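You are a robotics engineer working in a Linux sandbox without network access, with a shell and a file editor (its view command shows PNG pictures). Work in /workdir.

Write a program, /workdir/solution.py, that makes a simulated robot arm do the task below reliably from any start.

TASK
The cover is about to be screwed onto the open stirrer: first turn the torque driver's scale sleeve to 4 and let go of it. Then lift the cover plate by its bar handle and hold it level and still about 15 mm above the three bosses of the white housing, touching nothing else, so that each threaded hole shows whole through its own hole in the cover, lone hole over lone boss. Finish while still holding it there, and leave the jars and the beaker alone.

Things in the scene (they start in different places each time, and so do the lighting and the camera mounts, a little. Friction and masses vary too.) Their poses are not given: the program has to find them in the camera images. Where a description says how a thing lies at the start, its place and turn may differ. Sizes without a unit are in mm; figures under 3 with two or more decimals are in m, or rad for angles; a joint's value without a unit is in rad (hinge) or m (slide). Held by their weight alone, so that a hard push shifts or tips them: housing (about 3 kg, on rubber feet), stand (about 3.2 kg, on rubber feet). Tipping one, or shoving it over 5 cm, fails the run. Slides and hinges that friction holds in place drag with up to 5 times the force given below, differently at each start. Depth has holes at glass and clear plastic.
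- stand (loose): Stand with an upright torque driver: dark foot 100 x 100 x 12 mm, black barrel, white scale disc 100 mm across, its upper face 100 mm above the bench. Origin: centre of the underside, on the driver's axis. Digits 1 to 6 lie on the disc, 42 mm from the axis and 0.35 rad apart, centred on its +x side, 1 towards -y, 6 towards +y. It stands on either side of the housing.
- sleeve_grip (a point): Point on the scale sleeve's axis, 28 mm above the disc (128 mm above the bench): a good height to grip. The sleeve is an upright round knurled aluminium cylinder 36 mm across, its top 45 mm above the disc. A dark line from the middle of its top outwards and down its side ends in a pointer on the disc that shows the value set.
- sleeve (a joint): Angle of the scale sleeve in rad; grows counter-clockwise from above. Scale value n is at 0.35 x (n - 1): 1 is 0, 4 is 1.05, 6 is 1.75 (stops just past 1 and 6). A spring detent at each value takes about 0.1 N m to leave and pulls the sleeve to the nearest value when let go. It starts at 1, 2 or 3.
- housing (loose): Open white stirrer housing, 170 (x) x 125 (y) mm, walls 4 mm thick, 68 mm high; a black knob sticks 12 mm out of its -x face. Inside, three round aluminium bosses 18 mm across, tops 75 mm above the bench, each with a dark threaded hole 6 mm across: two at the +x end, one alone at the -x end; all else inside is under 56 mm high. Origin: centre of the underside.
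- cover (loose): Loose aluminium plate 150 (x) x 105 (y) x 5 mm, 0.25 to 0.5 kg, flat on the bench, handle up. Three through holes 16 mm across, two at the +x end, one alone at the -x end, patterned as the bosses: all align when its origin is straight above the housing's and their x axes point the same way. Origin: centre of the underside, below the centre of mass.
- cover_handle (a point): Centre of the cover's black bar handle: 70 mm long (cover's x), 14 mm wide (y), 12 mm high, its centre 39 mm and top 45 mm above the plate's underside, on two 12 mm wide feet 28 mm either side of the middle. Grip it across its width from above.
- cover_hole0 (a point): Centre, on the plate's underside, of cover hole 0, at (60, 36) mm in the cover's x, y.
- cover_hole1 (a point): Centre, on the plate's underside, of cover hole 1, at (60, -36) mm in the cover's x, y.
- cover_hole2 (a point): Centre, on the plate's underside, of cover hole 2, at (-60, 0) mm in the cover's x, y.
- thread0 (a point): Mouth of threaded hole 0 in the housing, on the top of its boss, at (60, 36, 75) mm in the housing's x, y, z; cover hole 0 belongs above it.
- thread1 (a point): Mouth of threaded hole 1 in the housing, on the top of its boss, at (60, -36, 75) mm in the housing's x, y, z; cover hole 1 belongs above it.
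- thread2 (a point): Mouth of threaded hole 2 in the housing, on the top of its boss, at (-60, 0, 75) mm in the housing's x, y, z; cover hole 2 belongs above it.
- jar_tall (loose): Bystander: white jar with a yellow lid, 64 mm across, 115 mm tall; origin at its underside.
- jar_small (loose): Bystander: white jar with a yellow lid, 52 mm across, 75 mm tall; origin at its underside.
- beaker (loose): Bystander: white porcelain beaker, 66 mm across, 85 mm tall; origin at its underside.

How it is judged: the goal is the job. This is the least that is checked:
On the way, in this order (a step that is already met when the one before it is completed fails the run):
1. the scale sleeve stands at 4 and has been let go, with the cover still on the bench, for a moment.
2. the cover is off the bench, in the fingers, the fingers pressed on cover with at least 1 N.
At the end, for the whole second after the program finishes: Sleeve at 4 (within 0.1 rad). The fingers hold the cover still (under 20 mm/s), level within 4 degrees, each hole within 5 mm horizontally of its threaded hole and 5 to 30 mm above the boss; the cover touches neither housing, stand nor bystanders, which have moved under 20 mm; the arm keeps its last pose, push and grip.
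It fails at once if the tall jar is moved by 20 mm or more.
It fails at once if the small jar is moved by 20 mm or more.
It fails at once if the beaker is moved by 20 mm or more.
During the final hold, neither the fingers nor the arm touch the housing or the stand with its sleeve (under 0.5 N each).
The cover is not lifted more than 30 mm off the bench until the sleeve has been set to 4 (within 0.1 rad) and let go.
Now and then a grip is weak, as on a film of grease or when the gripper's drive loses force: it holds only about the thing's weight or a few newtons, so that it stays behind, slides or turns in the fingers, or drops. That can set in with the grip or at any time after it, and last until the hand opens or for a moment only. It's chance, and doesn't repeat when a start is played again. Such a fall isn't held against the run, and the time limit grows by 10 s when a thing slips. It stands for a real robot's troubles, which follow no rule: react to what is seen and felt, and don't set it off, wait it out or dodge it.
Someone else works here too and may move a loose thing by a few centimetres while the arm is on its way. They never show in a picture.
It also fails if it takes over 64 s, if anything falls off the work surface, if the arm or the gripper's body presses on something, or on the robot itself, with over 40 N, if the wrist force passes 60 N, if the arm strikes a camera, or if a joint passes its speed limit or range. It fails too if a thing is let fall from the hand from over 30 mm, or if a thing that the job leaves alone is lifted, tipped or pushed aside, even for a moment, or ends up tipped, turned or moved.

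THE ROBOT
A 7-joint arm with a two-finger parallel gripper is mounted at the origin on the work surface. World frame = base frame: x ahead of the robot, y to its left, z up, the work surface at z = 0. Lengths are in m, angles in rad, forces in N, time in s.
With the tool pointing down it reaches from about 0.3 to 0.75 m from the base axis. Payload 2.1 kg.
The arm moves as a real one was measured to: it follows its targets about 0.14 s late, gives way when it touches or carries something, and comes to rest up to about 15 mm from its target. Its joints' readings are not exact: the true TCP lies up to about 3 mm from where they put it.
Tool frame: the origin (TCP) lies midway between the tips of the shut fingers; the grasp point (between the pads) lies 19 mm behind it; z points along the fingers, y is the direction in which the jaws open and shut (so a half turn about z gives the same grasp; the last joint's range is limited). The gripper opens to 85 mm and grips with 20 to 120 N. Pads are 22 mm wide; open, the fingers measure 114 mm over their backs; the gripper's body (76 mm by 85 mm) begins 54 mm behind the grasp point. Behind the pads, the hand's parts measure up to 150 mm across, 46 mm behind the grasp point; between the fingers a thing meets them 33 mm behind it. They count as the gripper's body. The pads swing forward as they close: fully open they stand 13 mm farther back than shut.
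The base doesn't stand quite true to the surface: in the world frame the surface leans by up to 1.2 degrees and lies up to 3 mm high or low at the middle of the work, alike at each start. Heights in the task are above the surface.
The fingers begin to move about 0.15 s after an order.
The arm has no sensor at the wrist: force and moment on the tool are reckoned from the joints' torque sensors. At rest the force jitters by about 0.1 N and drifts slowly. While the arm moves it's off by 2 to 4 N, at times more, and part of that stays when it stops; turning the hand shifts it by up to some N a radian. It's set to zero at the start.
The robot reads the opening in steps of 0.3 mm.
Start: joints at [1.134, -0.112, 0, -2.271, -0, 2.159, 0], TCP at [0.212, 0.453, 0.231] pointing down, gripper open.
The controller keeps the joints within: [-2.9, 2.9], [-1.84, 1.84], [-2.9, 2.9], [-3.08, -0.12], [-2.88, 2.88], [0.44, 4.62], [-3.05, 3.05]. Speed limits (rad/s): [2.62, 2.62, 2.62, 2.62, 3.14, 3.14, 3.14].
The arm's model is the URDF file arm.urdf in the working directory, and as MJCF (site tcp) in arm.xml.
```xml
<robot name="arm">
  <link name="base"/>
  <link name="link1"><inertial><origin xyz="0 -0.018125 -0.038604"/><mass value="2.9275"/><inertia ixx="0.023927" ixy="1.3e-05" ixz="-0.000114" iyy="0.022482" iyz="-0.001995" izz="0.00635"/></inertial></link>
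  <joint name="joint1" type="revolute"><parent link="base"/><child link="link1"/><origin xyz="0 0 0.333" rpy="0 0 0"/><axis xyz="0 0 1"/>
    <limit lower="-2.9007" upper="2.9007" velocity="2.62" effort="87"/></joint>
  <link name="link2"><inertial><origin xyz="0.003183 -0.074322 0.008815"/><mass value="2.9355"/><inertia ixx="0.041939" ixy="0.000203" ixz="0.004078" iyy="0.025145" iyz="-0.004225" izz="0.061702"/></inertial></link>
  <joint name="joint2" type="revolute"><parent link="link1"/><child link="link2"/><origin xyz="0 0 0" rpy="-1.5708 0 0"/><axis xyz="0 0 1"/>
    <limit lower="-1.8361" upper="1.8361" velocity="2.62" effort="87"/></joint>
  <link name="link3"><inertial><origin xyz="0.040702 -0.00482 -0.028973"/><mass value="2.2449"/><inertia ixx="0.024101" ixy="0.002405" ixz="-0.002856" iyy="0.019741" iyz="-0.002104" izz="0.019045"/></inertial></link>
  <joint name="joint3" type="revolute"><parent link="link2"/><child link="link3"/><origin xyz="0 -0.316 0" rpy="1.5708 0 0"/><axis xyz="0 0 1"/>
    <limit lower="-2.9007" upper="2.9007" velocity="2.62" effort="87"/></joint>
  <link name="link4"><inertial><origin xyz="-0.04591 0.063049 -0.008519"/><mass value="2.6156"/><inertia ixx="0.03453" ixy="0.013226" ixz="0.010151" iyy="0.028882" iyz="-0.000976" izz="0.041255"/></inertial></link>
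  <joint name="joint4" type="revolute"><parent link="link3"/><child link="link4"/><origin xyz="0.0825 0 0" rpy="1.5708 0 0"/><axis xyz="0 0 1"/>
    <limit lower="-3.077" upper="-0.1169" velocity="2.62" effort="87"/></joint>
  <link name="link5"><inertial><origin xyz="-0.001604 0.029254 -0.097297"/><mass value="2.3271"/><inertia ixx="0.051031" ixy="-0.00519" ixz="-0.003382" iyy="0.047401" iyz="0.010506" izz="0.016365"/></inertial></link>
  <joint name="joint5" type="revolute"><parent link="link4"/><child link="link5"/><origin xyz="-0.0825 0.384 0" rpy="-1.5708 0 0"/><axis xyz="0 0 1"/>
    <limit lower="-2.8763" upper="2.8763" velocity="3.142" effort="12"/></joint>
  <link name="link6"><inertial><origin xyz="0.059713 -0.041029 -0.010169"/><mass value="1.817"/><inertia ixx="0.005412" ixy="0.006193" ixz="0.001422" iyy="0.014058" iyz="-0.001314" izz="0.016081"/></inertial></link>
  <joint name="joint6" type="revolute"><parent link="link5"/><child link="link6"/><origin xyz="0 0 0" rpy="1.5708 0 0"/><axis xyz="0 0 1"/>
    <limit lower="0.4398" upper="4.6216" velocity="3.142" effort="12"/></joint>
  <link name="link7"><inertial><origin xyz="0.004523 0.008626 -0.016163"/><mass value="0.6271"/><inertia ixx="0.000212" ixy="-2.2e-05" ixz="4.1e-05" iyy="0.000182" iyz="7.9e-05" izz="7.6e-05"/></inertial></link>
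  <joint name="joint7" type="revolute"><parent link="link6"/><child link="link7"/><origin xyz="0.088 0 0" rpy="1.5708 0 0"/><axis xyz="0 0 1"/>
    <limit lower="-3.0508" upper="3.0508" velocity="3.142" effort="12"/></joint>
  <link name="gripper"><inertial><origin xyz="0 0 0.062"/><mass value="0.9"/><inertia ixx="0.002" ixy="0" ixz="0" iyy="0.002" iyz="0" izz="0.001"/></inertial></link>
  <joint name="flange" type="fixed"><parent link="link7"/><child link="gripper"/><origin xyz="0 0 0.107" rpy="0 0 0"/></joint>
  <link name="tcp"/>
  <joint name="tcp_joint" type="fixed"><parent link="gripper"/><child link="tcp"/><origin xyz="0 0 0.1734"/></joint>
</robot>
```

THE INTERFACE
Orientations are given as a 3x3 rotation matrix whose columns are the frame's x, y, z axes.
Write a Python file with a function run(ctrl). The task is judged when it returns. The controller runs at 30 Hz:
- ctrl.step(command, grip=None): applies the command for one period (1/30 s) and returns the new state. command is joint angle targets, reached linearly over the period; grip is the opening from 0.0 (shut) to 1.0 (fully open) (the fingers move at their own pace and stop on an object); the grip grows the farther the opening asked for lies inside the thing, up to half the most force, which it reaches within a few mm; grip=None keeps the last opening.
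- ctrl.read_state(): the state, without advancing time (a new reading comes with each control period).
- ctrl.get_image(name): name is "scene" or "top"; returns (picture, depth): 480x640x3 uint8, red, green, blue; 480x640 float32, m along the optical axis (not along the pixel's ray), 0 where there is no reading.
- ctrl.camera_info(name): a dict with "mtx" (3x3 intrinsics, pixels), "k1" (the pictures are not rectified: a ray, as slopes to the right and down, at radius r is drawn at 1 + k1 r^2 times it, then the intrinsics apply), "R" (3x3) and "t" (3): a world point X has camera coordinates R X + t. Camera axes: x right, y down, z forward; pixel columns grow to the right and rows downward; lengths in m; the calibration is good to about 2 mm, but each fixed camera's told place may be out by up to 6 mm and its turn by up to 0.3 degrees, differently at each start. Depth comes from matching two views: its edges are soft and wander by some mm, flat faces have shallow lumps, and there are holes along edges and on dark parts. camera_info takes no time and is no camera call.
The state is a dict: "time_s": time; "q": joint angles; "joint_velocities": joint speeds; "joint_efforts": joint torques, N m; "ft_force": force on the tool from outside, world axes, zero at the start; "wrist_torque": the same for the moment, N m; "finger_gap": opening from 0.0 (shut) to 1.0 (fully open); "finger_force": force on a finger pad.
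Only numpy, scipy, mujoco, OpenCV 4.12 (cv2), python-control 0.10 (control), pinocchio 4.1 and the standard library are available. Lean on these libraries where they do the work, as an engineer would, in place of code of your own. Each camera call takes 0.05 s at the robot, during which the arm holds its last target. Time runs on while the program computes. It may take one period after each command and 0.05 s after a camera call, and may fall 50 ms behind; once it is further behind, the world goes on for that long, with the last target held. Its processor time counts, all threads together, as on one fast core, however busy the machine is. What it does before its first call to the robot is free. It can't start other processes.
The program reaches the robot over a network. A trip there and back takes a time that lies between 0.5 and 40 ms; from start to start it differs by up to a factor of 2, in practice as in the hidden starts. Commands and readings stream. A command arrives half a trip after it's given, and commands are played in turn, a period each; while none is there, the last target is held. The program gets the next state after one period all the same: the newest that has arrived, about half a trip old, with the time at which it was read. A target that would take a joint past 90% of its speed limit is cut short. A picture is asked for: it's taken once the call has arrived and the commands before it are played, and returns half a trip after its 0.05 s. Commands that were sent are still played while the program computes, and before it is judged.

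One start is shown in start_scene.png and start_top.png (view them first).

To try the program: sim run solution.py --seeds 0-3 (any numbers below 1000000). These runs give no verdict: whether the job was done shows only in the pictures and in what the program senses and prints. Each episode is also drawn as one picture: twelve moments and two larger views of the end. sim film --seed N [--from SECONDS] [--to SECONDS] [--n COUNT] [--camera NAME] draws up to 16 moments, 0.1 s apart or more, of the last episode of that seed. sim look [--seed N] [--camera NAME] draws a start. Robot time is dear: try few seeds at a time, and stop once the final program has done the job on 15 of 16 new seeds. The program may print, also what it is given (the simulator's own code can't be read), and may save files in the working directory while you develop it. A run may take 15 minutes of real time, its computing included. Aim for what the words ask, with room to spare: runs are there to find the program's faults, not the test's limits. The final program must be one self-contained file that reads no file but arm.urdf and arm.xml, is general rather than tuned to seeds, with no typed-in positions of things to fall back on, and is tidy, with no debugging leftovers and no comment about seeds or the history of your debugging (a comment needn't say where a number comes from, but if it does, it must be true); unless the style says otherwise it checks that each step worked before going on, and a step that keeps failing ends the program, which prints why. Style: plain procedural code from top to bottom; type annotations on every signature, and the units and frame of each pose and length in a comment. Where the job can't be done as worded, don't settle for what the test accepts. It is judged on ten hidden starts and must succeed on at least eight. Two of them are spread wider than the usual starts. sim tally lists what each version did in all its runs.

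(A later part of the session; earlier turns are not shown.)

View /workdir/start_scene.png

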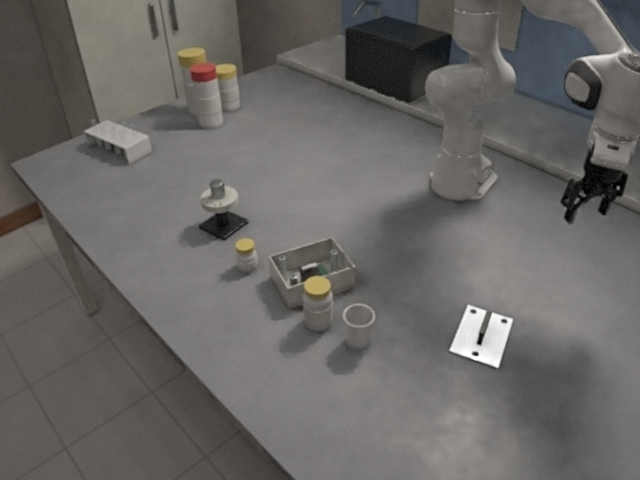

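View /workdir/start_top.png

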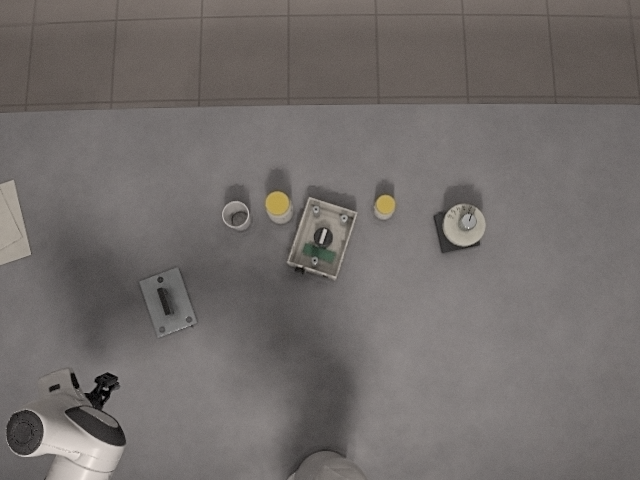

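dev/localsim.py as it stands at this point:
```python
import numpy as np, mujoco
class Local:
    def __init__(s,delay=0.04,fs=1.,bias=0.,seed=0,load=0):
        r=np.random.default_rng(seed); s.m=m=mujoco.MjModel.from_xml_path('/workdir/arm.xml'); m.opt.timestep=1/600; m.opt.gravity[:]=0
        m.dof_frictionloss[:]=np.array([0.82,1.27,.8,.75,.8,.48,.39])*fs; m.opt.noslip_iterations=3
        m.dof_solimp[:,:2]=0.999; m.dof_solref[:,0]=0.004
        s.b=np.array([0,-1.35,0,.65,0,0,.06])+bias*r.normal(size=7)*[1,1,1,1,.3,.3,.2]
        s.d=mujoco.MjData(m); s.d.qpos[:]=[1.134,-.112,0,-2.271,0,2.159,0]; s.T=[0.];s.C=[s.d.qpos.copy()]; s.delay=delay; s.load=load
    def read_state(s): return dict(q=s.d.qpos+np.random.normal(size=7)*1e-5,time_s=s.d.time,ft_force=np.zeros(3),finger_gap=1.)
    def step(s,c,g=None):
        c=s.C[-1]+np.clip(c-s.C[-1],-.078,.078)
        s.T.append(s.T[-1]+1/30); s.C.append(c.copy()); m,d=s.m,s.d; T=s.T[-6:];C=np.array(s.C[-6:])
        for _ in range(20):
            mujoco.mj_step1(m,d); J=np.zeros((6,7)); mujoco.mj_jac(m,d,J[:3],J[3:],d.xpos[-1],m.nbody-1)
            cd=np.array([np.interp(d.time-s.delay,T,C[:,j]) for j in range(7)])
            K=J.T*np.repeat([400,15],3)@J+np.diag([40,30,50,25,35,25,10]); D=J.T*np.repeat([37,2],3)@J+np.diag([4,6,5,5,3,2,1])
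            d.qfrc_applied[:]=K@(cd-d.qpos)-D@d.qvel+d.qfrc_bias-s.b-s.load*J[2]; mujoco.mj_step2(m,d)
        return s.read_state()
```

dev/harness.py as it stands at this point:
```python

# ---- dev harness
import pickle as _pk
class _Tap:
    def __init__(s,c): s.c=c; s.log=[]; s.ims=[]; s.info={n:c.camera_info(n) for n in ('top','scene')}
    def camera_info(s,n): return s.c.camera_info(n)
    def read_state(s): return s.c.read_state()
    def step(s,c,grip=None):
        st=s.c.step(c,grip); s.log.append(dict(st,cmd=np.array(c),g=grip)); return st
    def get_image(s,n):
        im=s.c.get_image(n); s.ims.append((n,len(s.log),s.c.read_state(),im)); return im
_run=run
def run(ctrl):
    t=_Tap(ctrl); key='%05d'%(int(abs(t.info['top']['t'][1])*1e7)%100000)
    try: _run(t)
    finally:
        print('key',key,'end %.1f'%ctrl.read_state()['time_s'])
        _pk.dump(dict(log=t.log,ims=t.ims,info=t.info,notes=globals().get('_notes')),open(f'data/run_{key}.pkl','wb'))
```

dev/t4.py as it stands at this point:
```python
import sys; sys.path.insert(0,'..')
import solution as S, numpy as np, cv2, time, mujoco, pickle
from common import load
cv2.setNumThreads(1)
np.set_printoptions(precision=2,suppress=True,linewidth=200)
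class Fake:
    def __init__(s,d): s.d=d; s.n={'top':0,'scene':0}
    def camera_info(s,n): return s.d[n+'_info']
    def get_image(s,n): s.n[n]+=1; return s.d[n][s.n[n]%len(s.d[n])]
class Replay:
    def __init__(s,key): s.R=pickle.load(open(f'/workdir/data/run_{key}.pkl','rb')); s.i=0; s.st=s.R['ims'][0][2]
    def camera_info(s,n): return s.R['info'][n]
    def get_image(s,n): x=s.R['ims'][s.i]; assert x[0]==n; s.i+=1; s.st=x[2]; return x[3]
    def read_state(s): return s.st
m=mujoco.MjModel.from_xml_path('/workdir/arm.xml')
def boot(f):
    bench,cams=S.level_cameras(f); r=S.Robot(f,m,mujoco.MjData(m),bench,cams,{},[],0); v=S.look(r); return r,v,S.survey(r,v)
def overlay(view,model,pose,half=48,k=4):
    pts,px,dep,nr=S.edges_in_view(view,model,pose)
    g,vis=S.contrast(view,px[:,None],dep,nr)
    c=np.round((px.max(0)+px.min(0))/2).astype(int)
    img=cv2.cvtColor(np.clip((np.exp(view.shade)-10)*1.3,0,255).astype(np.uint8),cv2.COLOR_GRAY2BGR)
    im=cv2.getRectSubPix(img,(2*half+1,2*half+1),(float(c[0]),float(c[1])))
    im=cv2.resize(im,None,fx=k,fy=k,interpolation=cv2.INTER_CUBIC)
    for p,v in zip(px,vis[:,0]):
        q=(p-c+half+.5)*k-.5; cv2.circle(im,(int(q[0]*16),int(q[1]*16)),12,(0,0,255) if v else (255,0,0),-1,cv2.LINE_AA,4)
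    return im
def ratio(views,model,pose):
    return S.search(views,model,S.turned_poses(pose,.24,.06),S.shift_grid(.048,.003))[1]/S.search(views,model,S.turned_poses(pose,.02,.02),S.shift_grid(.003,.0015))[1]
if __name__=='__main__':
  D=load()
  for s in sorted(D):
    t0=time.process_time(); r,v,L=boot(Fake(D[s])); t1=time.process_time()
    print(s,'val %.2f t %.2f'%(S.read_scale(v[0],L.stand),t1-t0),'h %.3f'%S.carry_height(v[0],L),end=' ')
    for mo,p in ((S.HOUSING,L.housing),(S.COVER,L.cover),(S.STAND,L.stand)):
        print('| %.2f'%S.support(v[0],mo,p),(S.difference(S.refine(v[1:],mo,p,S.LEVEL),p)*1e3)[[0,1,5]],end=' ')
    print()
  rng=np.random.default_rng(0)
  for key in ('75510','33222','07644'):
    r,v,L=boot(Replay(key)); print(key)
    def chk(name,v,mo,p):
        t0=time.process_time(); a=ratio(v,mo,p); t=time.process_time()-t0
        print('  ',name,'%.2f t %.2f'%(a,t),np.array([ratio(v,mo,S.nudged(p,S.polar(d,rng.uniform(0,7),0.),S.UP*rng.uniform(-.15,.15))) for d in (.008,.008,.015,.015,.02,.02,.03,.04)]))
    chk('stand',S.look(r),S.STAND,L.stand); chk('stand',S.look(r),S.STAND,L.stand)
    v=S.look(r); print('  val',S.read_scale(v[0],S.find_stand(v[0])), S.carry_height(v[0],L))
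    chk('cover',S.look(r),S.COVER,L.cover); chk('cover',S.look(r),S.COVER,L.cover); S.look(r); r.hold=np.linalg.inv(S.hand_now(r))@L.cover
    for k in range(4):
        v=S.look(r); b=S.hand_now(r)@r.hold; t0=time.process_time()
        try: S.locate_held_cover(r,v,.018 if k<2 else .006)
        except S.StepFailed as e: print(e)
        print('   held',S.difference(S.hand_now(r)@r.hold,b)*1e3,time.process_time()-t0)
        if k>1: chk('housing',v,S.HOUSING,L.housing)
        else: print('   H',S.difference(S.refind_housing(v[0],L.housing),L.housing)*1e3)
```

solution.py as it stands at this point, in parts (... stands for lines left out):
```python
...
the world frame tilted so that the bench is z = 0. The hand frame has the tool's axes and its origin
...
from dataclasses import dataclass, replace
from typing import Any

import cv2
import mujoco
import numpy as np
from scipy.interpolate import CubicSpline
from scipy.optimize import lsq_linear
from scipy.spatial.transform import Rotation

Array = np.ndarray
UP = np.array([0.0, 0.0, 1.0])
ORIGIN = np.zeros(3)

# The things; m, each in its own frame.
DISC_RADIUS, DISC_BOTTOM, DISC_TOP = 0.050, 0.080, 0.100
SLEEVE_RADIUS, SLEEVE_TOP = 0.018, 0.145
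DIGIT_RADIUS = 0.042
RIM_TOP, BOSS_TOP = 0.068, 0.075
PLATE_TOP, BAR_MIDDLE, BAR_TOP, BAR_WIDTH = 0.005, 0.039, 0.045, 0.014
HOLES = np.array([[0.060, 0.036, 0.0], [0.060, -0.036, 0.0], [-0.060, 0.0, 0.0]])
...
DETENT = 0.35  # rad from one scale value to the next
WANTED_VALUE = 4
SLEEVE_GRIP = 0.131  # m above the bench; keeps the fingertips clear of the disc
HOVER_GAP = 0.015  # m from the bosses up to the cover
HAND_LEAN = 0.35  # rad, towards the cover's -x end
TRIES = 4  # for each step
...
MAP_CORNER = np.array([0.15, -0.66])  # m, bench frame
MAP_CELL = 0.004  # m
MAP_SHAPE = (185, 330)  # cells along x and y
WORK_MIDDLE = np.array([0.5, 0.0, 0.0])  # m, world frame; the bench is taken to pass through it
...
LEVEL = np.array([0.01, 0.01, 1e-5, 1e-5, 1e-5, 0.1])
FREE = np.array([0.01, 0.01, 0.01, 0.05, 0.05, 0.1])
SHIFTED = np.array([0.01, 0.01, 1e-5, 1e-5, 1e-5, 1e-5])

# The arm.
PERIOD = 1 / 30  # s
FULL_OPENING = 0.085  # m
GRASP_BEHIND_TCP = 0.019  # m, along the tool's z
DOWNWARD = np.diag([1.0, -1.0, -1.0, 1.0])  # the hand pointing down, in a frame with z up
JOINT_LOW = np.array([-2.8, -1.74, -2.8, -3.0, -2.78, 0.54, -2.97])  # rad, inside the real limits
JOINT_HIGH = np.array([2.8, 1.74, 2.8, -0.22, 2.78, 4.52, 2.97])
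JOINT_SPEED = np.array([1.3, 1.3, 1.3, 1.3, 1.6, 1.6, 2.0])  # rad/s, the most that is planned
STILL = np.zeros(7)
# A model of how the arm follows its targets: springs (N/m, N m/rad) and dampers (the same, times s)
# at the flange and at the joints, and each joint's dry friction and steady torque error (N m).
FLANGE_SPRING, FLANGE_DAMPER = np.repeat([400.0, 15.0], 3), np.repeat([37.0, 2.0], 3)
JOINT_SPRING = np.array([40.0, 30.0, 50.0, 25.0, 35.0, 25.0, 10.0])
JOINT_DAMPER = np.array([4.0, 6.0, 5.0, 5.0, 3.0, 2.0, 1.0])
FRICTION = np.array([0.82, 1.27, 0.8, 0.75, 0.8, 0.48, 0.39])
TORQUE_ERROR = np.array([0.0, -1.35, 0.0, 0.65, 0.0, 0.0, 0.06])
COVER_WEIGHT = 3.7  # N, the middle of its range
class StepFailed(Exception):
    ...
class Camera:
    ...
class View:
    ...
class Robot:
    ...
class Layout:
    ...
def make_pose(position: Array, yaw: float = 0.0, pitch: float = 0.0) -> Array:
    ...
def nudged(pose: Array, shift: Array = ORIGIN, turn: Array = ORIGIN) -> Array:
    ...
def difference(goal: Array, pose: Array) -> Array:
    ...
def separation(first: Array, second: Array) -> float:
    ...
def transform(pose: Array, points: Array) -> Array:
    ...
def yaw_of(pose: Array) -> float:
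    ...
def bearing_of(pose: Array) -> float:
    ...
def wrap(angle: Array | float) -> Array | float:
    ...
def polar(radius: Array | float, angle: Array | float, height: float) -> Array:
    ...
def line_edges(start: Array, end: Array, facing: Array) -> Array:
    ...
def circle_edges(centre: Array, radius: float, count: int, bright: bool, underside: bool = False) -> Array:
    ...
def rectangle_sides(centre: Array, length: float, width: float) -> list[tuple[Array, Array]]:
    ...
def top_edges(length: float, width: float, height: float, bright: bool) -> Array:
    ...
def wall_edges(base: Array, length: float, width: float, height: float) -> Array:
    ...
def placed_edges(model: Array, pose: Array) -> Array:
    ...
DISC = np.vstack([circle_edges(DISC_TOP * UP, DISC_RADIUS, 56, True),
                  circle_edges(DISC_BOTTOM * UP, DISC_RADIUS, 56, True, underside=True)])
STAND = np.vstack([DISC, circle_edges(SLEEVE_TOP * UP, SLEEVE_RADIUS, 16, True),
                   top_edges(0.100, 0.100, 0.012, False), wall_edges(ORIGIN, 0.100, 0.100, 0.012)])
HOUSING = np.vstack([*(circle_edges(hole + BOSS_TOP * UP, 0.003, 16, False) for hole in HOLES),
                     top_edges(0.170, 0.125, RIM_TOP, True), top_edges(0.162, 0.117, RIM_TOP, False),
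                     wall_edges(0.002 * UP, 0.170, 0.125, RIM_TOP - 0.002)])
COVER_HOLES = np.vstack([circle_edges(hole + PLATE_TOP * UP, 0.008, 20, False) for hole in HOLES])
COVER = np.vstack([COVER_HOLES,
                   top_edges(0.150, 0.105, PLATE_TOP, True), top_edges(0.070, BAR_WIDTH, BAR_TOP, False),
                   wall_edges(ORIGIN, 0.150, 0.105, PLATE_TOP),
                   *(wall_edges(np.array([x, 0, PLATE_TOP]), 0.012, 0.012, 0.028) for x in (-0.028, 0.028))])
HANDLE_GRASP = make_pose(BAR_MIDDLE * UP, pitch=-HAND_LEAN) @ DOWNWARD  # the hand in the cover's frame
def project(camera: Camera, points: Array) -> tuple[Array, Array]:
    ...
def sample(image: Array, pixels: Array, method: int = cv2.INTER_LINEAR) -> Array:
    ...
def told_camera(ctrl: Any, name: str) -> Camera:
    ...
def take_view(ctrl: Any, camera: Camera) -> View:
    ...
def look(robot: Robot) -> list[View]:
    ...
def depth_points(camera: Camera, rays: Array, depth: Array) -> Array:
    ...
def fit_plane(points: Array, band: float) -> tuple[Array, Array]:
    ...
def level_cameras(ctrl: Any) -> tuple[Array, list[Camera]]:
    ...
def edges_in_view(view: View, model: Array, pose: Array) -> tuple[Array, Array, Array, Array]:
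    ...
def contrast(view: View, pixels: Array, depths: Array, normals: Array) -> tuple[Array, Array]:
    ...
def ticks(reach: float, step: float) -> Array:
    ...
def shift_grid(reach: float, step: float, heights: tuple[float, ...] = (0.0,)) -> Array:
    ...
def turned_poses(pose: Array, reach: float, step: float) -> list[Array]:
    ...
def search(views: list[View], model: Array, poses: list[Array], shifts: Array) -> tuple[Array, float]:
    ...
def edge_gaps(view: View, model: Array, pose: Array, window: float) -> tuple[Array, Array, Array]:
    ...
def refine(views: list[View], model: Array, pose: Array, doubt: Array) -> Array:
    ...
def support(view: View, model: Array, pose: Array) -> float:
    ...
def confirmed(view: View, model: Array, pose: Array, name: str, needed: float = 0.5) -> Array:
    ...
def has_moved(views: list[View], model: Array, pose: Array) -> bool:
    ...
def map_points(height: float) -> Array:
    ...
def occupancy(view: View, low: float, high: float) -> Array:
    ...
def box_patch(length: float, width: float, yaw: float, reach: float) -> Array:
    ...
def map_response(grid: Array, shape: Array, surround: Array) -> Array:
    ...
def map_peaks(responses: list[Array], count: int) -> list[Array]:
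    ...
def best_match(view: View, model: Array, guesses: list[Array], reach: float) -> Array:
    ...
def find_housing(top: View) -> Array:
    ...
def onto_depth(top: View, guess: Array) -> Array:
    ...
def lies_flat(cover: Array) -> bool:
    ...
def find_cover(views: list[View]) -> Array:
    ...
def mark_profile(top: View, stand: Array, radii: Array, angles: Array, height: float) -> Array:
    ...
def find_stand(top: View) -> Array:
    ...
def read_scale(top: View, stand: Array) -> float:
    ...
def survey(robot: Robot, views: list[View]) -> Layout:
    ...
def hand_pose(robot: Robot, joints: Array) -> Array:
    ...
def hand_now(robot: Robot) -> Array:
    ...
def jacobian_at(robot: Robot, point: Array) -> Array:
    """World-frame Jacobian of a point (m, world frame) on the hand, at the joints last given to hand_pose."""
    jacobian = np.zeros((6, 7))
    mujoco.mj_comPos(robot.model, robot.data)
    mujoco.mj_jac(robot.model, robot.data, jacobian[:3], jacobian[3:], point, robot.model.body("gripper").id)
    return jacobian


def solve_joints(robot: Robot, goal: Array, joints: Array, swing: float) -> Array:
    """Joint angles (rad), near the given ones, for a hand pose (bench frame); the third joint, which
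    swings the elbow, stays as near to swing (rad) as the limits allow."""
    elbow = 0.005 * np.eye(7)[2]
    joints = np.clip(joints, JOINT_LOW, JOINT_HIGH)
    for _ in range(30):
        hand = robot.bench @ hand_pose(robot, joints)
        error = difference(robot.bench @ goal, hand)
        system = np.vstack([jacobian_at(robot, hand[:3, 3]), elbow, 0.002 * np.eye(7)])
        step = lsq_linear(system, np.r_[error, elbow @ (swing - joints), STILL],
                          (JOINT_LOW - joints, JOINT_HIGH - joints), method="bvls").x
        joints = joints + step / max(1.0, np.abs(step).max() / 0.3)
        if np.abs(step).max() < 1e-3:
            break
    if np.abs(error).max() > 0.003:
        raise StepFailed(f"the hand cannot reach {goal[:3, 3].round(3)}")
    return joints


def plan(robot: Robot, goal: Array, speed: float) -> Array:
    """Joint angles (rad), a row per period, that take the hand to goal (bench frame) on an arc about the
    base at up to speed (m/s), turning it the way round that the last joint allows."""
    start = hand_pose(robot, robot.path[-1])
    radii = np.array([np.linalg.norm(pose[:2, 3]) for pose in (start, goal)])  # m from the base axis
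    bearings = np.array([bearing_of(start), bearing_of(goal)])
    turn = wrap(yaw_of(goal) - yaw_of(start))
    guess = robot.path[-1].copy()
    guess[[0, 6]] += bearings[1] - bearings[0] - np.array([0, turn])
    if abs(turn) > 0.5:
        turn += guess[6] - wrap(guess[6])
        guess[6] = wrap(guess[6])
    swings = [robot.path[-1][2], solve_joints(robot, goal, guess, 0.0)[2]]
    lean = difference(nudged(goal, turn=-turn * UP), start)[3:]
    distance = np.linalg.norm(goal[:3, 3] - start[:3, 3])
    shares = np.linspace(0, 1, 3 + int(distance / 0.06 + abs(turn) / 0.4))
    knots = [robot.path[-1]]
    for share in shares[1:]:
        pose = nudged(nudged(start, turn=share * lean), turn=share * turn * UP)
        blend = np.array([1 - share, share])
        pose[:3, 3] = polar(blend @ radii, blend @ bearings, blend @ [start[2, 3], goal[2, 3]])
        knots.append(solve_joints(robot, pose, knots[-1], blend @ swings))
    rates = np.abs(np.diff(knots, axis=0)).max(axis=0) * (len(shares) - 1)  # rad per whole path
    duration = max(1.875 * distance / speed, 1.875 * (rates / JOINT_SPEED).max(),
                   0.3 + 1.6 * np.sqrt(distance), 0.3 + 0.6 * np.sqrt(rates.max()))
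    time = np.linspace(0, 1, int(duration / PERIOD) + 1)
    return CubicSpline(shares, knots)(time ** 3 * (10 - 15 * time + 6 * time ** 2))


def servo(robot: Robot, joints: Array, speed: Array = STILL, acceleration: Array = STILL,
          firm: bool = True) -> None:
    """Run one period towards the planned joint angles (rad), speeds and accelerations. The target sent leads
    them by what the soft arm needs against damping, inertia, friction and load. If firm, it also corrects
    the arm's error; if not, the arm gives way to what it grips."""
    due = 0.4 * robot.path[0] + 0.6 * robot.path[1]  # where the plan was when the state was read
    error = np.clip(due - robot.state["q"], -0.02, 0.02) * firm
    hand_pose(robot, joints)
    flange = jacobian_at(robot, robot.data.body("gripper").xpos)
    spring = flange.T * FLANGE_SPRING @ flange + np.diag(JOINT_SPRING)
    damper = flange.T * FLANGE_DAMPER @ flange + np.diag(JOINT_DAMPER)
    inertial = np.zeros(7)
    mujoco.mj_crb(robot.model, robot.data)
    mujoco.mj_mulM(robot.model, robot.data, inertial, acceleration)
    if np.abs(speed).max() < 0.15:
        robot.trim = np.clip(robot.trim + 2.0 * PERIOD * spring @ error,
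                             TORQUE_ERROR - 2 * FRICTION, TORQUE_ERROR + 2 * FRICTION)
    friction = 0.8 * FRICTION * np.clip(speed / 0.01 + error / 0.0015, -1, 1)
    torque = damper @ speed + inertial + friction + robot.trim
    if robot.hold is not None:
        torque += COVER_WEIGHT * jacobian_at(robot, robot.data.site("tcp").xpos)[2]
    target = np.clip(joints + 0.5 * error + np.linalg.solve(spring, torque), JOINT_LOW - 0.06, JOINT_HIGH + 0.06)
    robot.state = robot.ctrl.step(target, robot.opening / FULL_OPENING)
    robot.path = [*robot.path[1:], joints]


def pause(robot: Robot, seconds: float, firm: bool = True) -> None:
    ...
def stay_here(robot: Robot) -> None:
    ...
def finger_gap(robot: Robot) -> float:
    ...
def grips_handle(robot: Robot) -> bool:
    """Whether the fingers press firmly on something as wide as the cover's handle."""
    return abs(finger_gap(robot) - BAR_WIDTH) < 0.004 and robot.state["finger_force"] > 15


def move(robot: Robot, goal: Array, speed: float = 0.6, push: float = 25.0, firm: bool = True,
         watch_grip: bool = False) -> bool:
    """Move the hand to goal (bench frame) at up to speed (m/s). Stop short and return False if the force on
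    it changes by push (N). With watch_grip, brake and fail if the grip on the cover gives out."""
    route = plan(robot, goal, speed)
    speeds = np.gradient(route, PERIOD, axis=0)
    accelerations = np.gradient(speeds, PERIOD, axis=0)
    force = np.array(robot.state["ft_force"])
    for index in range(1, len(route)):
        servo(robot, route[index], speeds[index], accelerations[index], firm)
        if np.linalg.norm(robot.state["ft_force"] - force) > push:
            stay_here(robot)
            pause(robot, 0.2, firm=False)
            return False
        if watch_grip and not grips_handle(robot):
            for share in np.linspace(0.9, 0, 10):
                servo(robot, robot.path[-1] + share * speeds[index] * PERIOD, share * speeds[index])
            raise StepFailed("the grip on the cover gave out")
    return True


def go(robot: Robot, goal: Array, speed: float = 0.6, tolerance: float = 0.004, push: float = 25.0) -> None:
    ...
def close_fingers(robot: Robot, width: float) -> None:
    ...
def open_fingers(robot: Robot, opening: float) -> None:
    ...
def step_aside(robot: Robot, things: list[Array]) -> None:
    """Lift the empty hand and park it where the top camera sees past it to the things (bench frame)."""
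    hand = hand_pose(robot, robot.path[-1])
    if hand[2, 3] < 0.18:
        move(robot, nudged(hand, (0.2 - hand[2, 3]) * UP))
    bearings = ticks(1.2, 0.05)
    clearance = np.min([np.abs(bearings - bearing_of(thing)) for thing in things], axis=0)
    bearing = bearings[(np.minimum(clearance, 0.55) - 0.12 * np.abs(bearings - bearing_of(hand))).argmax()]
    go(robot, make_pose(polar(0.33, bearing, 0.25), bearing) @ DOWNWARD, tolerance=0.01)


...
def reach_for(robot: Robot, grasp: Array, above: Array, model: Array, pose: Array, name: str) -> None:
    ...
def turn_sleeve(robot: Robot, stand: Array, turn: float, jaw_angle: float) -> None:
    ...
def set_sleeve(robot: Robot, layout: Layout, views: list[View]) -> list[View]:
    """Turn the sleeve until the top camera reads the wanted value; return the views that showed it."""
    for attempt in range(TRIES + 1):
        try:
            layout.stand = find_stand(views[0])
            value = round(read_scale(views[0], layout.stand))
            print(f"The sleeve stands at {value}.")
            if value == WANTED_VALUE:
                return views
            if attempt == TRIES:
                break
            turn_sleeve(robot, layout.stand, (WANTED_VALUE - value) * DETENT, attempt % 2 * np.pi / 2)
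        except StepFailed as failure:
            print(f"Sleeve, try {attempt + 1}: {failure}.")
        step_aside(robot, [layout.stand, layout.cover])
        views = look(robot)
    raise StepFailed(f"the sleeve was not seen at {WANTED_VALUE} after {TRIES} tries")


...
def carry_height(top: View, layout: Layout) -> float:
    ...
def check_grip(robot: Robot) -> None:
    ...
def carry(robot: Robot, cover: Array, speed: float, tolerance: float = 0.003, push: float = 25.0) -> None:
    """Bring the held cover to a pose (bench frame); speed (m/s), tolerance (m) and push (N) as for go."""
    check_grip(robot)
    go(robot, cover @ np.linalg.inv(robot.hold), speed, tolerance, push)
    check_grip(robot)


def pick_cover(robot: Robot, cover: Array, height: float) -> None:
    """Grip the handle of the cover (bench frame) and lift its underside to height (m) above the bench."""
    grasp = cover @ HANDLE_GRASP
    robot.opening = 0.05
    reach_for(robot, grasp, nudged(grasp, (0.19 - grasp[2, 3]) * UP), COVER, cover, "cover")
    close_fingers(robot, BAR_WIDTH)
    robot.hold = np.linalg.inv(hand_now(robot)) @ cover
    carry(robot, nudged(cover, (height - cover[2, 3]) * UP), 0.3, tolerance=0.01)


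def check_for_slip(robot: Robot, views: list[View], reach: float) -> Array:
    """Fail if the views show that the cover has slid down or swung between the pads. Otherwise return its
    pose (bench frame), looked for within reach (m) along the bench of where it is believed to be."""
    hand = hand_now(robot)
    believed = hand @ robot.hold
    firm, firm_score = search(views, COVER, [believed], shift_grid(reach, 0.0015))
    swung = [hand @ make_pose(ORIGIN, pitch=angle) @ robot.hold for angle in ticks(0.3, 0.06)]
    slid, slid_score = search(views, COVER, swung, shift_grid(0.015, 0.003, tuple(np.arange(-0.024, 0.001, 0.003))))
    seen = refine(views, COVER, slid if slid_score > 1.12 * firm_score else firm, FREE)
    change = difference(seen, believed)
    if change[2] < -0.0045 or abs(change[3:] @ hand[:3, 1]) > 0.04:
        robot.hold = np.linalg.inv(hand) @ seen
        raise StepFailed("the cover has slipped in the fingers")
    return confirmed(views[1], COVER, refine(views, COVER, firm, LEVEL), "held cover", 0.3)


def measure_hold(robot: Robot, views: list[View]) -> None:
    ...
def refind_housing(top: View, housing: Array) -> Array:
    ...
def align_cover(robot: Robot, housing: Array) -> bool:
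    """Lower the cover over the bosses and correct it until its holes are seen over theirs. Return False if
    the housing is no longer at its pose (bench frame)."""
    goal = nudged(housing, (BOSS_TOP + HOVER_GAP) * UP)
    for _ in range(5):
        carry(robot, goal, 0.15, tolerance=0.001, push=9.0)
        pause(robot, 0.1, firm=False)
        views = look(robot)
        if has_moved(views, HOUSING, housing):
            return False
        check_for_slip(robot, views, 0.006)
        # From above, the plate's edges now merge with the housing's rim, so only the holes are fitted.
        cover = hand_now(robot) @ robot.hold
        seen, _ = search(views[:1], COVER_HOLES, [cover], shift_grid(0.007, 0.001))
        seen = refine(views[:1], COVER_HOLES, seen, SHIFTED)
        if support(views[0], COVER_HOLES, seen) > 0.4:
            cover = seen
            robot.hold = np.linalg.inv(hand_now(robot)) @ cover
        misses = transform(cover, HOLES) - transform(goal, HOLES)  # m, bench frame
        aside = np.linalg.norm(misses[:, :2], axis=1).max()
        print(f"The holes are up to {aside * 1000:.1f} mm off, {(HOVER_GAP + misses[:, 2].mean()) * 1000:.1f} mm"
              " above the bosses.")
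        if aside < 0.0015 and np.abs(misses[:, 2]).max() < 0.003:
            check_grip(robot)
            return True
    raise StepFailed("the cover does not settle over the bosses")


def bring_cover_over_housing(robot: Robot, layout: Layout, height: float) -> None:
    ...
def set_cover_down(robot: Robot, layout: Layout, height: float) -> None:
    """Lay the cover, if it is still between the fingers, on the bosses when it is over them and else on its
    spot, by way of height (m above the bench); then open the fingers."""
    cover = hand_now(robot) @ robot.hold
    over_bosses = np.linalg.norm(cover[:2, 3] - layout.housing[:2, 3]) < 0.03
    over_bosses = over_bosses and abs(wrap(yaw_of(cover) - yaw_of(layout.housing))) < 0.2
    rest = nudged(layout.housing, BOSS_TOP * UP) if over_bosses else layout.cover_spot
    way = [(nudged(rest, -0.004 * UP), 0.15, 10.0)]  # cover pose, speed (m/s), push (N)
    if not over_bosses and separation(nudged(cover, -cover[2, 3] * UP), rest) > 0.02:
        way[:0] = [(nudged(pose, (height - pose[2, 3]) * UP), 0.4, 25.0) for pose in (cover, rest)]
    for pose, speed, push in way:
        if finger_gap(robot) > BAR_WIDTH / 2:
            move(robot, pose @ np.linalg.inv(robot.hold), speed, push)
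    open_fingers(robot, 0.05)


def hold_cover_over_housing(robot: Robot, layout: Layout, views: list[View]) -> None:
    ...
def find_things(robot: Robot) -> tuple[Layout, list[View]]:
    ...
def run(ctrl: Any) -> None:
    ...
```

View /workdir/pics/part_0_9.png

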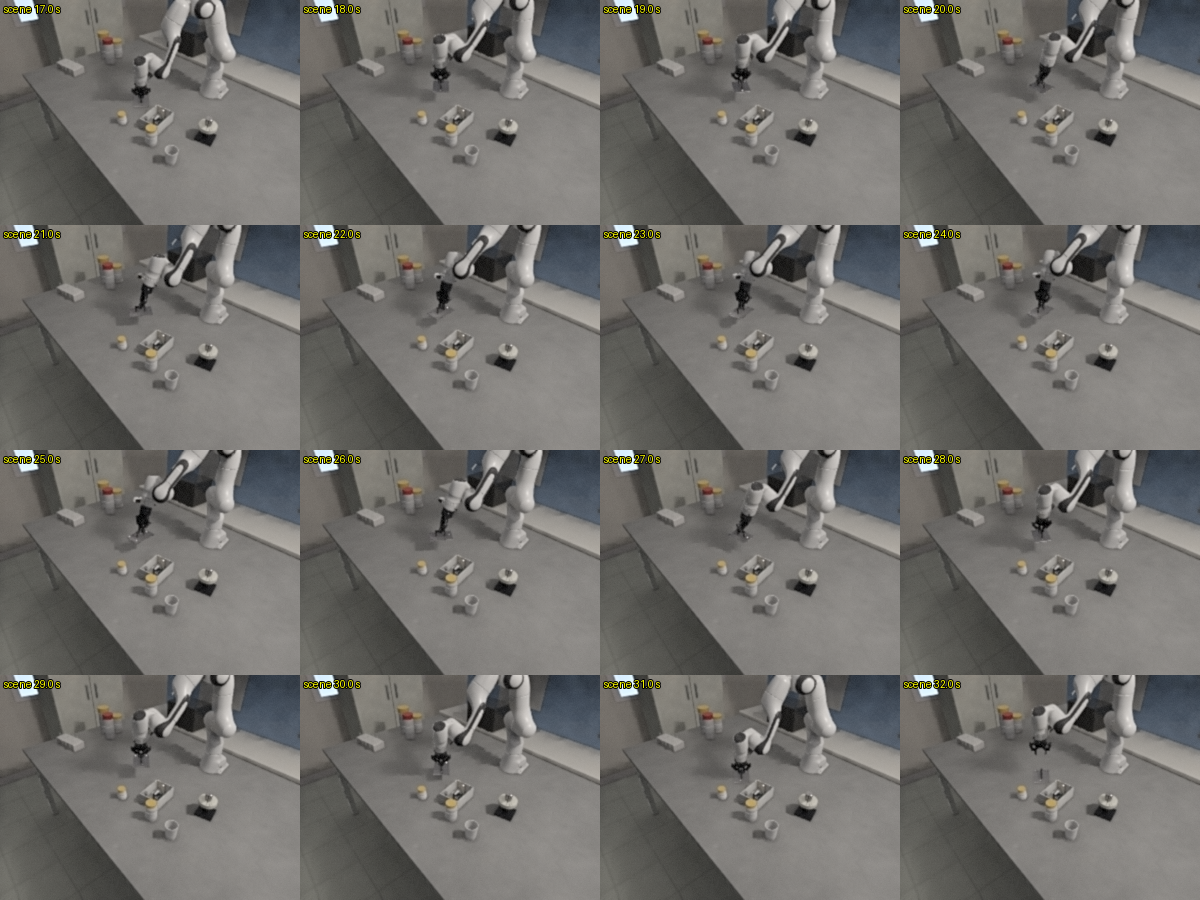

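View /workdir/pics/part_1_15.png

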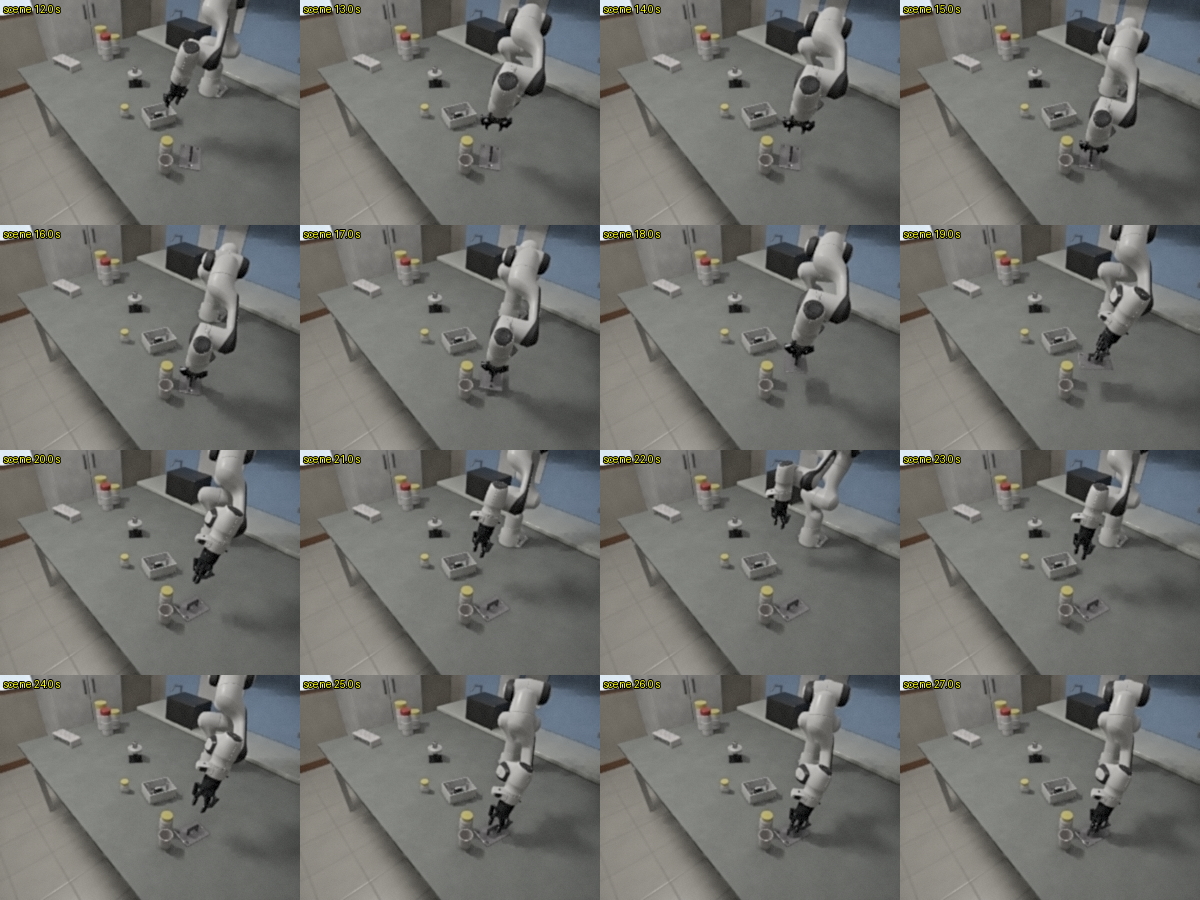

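```bash
cd /workdir; cat > dev/ed.py <<'E'
s=open('/workdir/solution.py').read()
def rep(a,b):
    global s
    assert s.count(a)==1,(s.count(a),a); s=s.replace(a,b)
def between(a,b,new):
    global s
    i=s.index(a); j=s.index(b,i); s=s[:i]+new+s[j:]
def save(): open('/workdir/solution.py','w').write(s)
E
python3 - <<'E'
exec(open('/workdir/dev/ed.py').read())
rep("from scipy.optimize import lsq_linear\n","from scipy.signal.windows import tukey\n")
between("JOINT_LOW =","JOINT_SPEED",'''JOINT_LOW = np.array([-2.8, -1.74, -2.8, -3.02, -2.78, 0.54, -3.02])  # rad, inside the real limits
JOINT_HIGH = np.array([2.8, 1.74, 2.8, -0.22, 2.78, 4.52, 3.02])
''')
between("def solve_joints","def servo",'''def solve_joints(robot: Robot, goal: Array, joints: Array) -> Array:
    """Joint angles (rad), near the given ones and regardless of limits, for a hand pose (bench frame).
    The third joint stays at zero, which keeps the elbow upright."""
    joints = joints * [1, 1, 0, 1, 1, 1, 1]
    for _ in range(50):
        hand = robot.bench @ hand_pose(robot, joints)
        error = difference(robot.bench @ goal, hand)
        if np.abs(error).max() < 1e-5:
            return joints
        step = np.insert(np.linalg.solve(np.delete(jacobian_at(robot, hand[:3, 3]), 2, axis=1), error), 2, 0.0)
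        joints = joints + step / max(1.0, np.abs(step).max() / 0.2)
    raise StepFailed(f"the hand cannot reach {goal[:3, 3].round(3)}")


def last_joint_for(robot: Robot, goal: Array) -> float:
    """Angle (rad, within a half turn of zero) that the last joint needs for a hand pose (bench frame)."""
    guess = np.array([bearing_of(goal), 0.2, 0.0, -2.2, 0.0, 2.4, bearing_of(goal) - yaw_of(goal)])
    return wrap(solve_joints(robot, goal, guess)[6])


def plan(robot: Robot, goal: Array, speed: float) -> CubicSpline:
    """Joint angles (rad) over time (s) that take the hand to goal (bench frame) on an arc about the base at
    up to speed (m/s), turning it the way round that the last joint allows."""
    start = hand_pose(robot, robot.path[-1])
    radii = np.array([np.linalg.norm(pose[:2, 3]) for pose in (start, goal)])  # m from the base axis
    bearings = np.array([bearing_of(start), bearing_of(goal)])
    rough_turn = robot.path[-1][6] - last_joint_for(robot, goal) + bearings[1] - bearings[0]
    turn = rough_turn + wrap(yaw_of(goal) - yaw_of(start) - rough_turn)
    lean = difference(nudged(goal, turn=-turn * UP), start)[3:]
    distance = np.linalg.norm(goal[:3, 3] - start[:3, 3])
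    count = 2 + int(distance / 0.05 + abs(turn) / 0.2)
    knots = [robot.path[-1]]
    for share in np.linspace(0, 1, count + 1)[1:]:
        pose = nudged(nudged(start, turn=share * lean), turn=share * turn * UP)
        blend = np.array([1 - share, share])
        pose[:3, 3] = polar(blend @ radii, blend @ bearings, blend @ [start[2, 3], goal[2, 3]])
        knots.append(solve_joints(robot, pose, knots[-1]))
    if (knots[1:] < JOINT_LOW).any() or (knots[1:] > JOINT_HIGH).any():
        raise StepFailed(f"the way to {goal[:3, 3].round(3)} passes a joint's limit")
    legs = np.maximum((np.abs(np.diff(knots, axis=0)) / JOINT_SPEED).max(axis=1), distance / count / speed + 1e-6)
    marks = np.r_[0, np.cumsum(legs)]  # s to each knot at full speed
    duration = max(marks[-1] + min(0.7, 0.3 + marks[-1]), 0.3 + 1.6 * np.sqrt(distance))
    pace = tukey(int(duration / PERIOD) + 1, 2 * (1 - marks[-1] / duration))
    progress = np.cumsum(pace) - pace / 2
    route = CubicSpline(marks, knots)(marks[-1] * progress / progress[-1])
    return CubicSpline(np.arange(len(route)) * PERIOD, route, bc_type="clamped")


''')
rep("JOINT_LOW - 0.06, JOINT_HIGH + 0.06","JOINT_LOW - 0.02, JOINT_HIGH + 0.02")
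rep('''    speeds = np.gradient(route, PERIOD, axis=0)
    accelerations = np.gradient(speeds, PERIOD, axis=0)
''','')
rep('''    for index in range(1, len(route)):
        servo(robot, route[index], speeds[index], accelerations[index], firm)
''','''    for time in route.x[1:]:
        servo(robot, route(time), route(time, 1), route(time, 2), firm)
''')
rep('''            for share in np.linspace(0.9, 0, 10):
                servo(robot, robot.path[-1] + share * speeds[index] * PERIOD, share * speeds[index])
''','''            for pace in np.linspace(0.9, 0, 10):
                time = min(time + pace * PERIOD, route.x[-1])
                servo(robot, route(time), pace * route(time, 1))
''')
rep('["finger_force"] > 15','["finger_force"] > 35')
rep('''    go(robot, make_pose(polar(0.33, bearing, 0.25), bearing) @ DOWNWARD, tolerance=0.01)''',
'''    yaw = bearing - np.clip(robot.path[-1][6], -2.5, 2.5)  # spares the last joint a long turn
    go(robot, make_pose(polar(0.33, bearing, 0.25), yaw) @ DOWNWARD, tolerance=0.01)''')
rep("attempt % 2 * np.pi / 2","attempt // 2 * np.pi / 2")
between("def pick_cover","def check_for_slip",'''def within_wrist_range(robot: Robot, cover: Array) -> Array:
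    """The cover's pose (bench frame), turned by the few degrees it takes if the last joint can't quite
    follow its handle; the closing fingers then turn the cover by as much."""
    for _ in range(3):
        needed = last_joint_for(robot, cover @ HANDLE_GRASP)
        cover = cover @ make_pose(ORIGIN, 0.8 * (needed - np.clip(needed, -2.97, 2.97)))
    return cover


def pick_cover(robot: Robot, cover: Array, height: float) -> None:
    """Grip the handle of the cover (bench frame) and lift its underside to height (m) above the bench."""
    gripped = within_wrist_range(robot, cover)
    grasp = gripped @ HANDLE_GRASP
    robot.opening = 0.05
    reach_for(robot, grasp, nudged(grasp, (0.19 - grasp[2, 3]) * UP), COVER, cover, "cover")
    close_fingers(robot, BAR_WIDTH)
    robot.hold = np.linalg.inv(hand_now(robot)) @ gripped
    carry(robot, nudged(gripped, (height - gripped[2, 3]) * UP), 0.3, tolerance=0.01)


''')
between('''    cover = hand_now(robot) @ robot.hold
    over_bosses''','''    for pose, speed, push in way''','''    cover = hand_now(robot) @ robot.hold
    if separation(nudged(cover, -cover[2, 3] * UP), layout.housing) < 0.03:
        rest = nudged(layout.housing, BOSS_TOP * UP)
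    else:
        ways_round = [layout.cover_spot @ make_pose(ORIGIN, flip) for flip in (0.0, np.pi)]
        rest = within_wrist_range(robot, min(ways_round, key=lambda pose: separation(pose, cover)))
    way = [(nudged(rest, -0.004 * UP), 0.15, 10.0)]  # cover pose, speed (m/s), push (N)
    if separation(nudged(cover, (rest[2, 3] - cover[2, 3]) * UP), rest) > 0.03:
        way[:0] = [(nudged(pose, (height - pose[2, 3]) * UP), 0.4, 25.0) for pose in (cover, rest)]
''')
save()
E
cd dev; python3 - <<'E'
s=open('harness.py').read()
s=s.replace("s.ims.append((n,len(s.log),s.c.read_state(),im))","s.ims.append((n,len(s.log),s.c.read_state(),im))")
s=s.replace("""        _pk.dump(dict(log=t.log,ims=t.ims,info=t.info,notes=globals().get('_notes')),open(f'data/run_{key}.pkl','wb'))""",
"""        _pk.dump(dict(log=t.log,ims=[(n,i,st,k) for k,(n,i,st,im) in enumerate(t.ims)],info=t.info),open(f'data/run_{key}.pkl','wb'))
        for k,x in enumerate(t.ims): _pk.dump((x[3][0],(x[3][1]*1e4).clip(0,65535).astype('u2')),open(f'data/im_{key}_{k}.pkl','wb'))""")
open('harness.py','w').write(s)
s=open('t4.py').read()
s=s.replace("s.i=0; s.st","s.key=key; s.i=0; s.st").replace("s.st=x[2]; return x[3]","""s.st=x[2]; im=x[3]; return im if not isinstance(im,int) else (lambda a:(a[0],a[1].astype('f4')/1e4))(pickle.load(open(f'/workdir/data/im_{s.key}_{im}.pkl','rb')))""")
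open('t4.py','w').write(s)
E
cat > t6.py <<'E'
from t4 import *
from localsim import Local
D=load()
for s in sorted(D):
    r,v,L=boot(Fake(D[s])); p=S.depth_points(v[0].camera,v[0].camera.rays,v[0].depth); p=p[(p[:,2]>.055)&(p[:,2]<.15)]
    print(s,'free radius %.3f'%np.sort(np.linalg.norm(p[:,:2]-L.cover[:2,3],axis=1))[10],'r %.2f b %.2f'%(np.hypot(*L.cover[:2,3]),S.bearing_of(L.cover)),'rh %.2f'%np.hypot(*L.housing[:2,3]))
# kinematic sweep
rng=np.random.default_rng(0); r.bench=np.eye(4); res=[]; q0=np.array([1.134,-.112,0,-2.271,0,2.159,0])
for k in range(400):
    side=rng.choice([-1,1]); C=S.make_pose(np.array([rng.uniform(.33,.62),side*rng.uniform(.17,.45),0]),rng.uniform(-np.pi,np.pi)); H=S.make_pose(np.array([rng.uniform(.42,.68),rng.uniform(-.12,.12),0]),rng.uniform(-.7,.7))
    r.path=[S.solve_joints(r,S.make_pose(S.polar(.33,0.,.25))@S.DOWNWARD,q0*[0,1,1,1,1,1,1])]; T=[]; vm=0; am=0; dev=0
    try:
        g=S.within_wrist_range(r,C); G=S.HANDLE_GRASP
        for i,(goal,sp) in enumerate(((S.nudged(g,.15*S.UP),.6),(g,.2),(S.nudged(g,.12*S.UP),.3),(S.make_pose(C[:3,3]+.12*S.UP,S.yaw_of(H)),.4),(S.nudged(H,.12*S.UP),.4),(S.nudged(H,.09*S.UP),.15))):
            R=S.plan(r,goal@G,sp); r.path=[R(R.x[-1])]; T.append(R.x[-1]); vm=max(vm,(abs(R(R.x,1))/[2.62,2.62,2.62,2.62,3.14,3.14,3.14]).max()); am=max(am,abs(R(R.x,2)).max())
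            if i in(3,4): dev=max(dev,max(abs((S.hand_pose(r,R(t))@np.linalg.inv(G))[2,3]-.12) for t in R.x[::3]))
        res.append(T+[sum(T),vm,am,dev*1e3,abs(S.wrap(S.yaw_of(g)-S.yaw_of(C)))])
    except S.StepFailed as e: print(len(T),e,C[:2,3],'r %.2f rel %.2f'%(np.hypot(*C[:2,3]),S.wrap(S.yaw_of(C)-S.bearing_of(C))),H[:2,3],'%.2f'%S.yaw_of(H))
res=np.array(res); print(len(res)); print(np.percentile(res,[50,90,100],axis=0))
E
OMP_NUM_THREADS=1 OPENBLAS_NUM_THREADS=1 python3 t6.py
```

```text
0 free radius 0.099 r 0.61 b 0.37 rh 0.51
1 free radius 0.235 r 0.57 b -0.63 rh 0.49
2 free radius 0.206 r 0.60 b -0.63 rh 0.64
3 free radius 0.305 r 0.55 b -0.67 rh 0.52
4 free radius 0.239 r 0.57 b -0.58 rh 0.48
5 free radius 0.335 r 0.63 b -0.69 rh 0.53
6 free radius 0.121 r 0.63 b 0.41 rh 0.49
7 free radius 0.142 r 0.67 b -0.64 rh 0.53
8 free radius 0.177 r 0.52 b 0.37 rh 0.53
9 free radius 0.238 r 0.51 b -0.50 rh 0.52
10 free radius 0.165 r 0.56 b 0.41 rh 0.58
11 free radius 0.227 r 0.49 b 0.71 rh 0.52
0 the hand cannot reach [ 0.57 -0.45  0.04] [ 0.57 -0.44] r 0.72 rel 2.82 [0.53 0.12] 0.66
0 the hand cannot reach [ 0.61 -0.37  0.19] [ 0.61 -0.37] r 0.71 rel -2.72 [0.57 0.12] 0.47
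0 the hand cannot reach [0.58 0.44 0.04] [0.58 0.44] r 0.73 rel 2.71 [0.45 0.08] 0.26
0 the hand cannot reach [ 0.56 -0.43  0.19] [ 0.56 -0.43] r 0.70 rel -3.10 [ 0.63 -0.04] 0.58
3 the way to [0.33 0.18 0.16] passes a joint's limit [0.33 0.18] r 0.38 rel 2.58 [ 0.48 -0.11] 0.18
3 the way to [0.33 0.18 0.16] passes a joint's limit [0.33 0.18] r 0.38 rel 2.78 [0.57 0.07] -0.60
1 the hand cannot reach [ 0.36 -0.29  0.08] [ 0.36 -0.29] r 0.46 rel 0.02 [ 0.55 -0.06] -0.24
0 the hand cannot reach [0.59 0.4  0.19] [0.59 0.4 ] r 0.71 rel -2.88 [ 0.66 -0.02] 0.58
392
[[ 1.73  1.43  1.1   1.57  1.5   0.7   8.07  0.64  4.97  0.01  0.  ]
 [ 2.2   1.43  1.17  2.5   1.9   0.7   9.3   0.65  6.44  0.04  0.  ]
 [ 2.7   2.23  2.03  3.07  2.23  0.7  10.13  0.77 29.06  0.1   0.24]]
```

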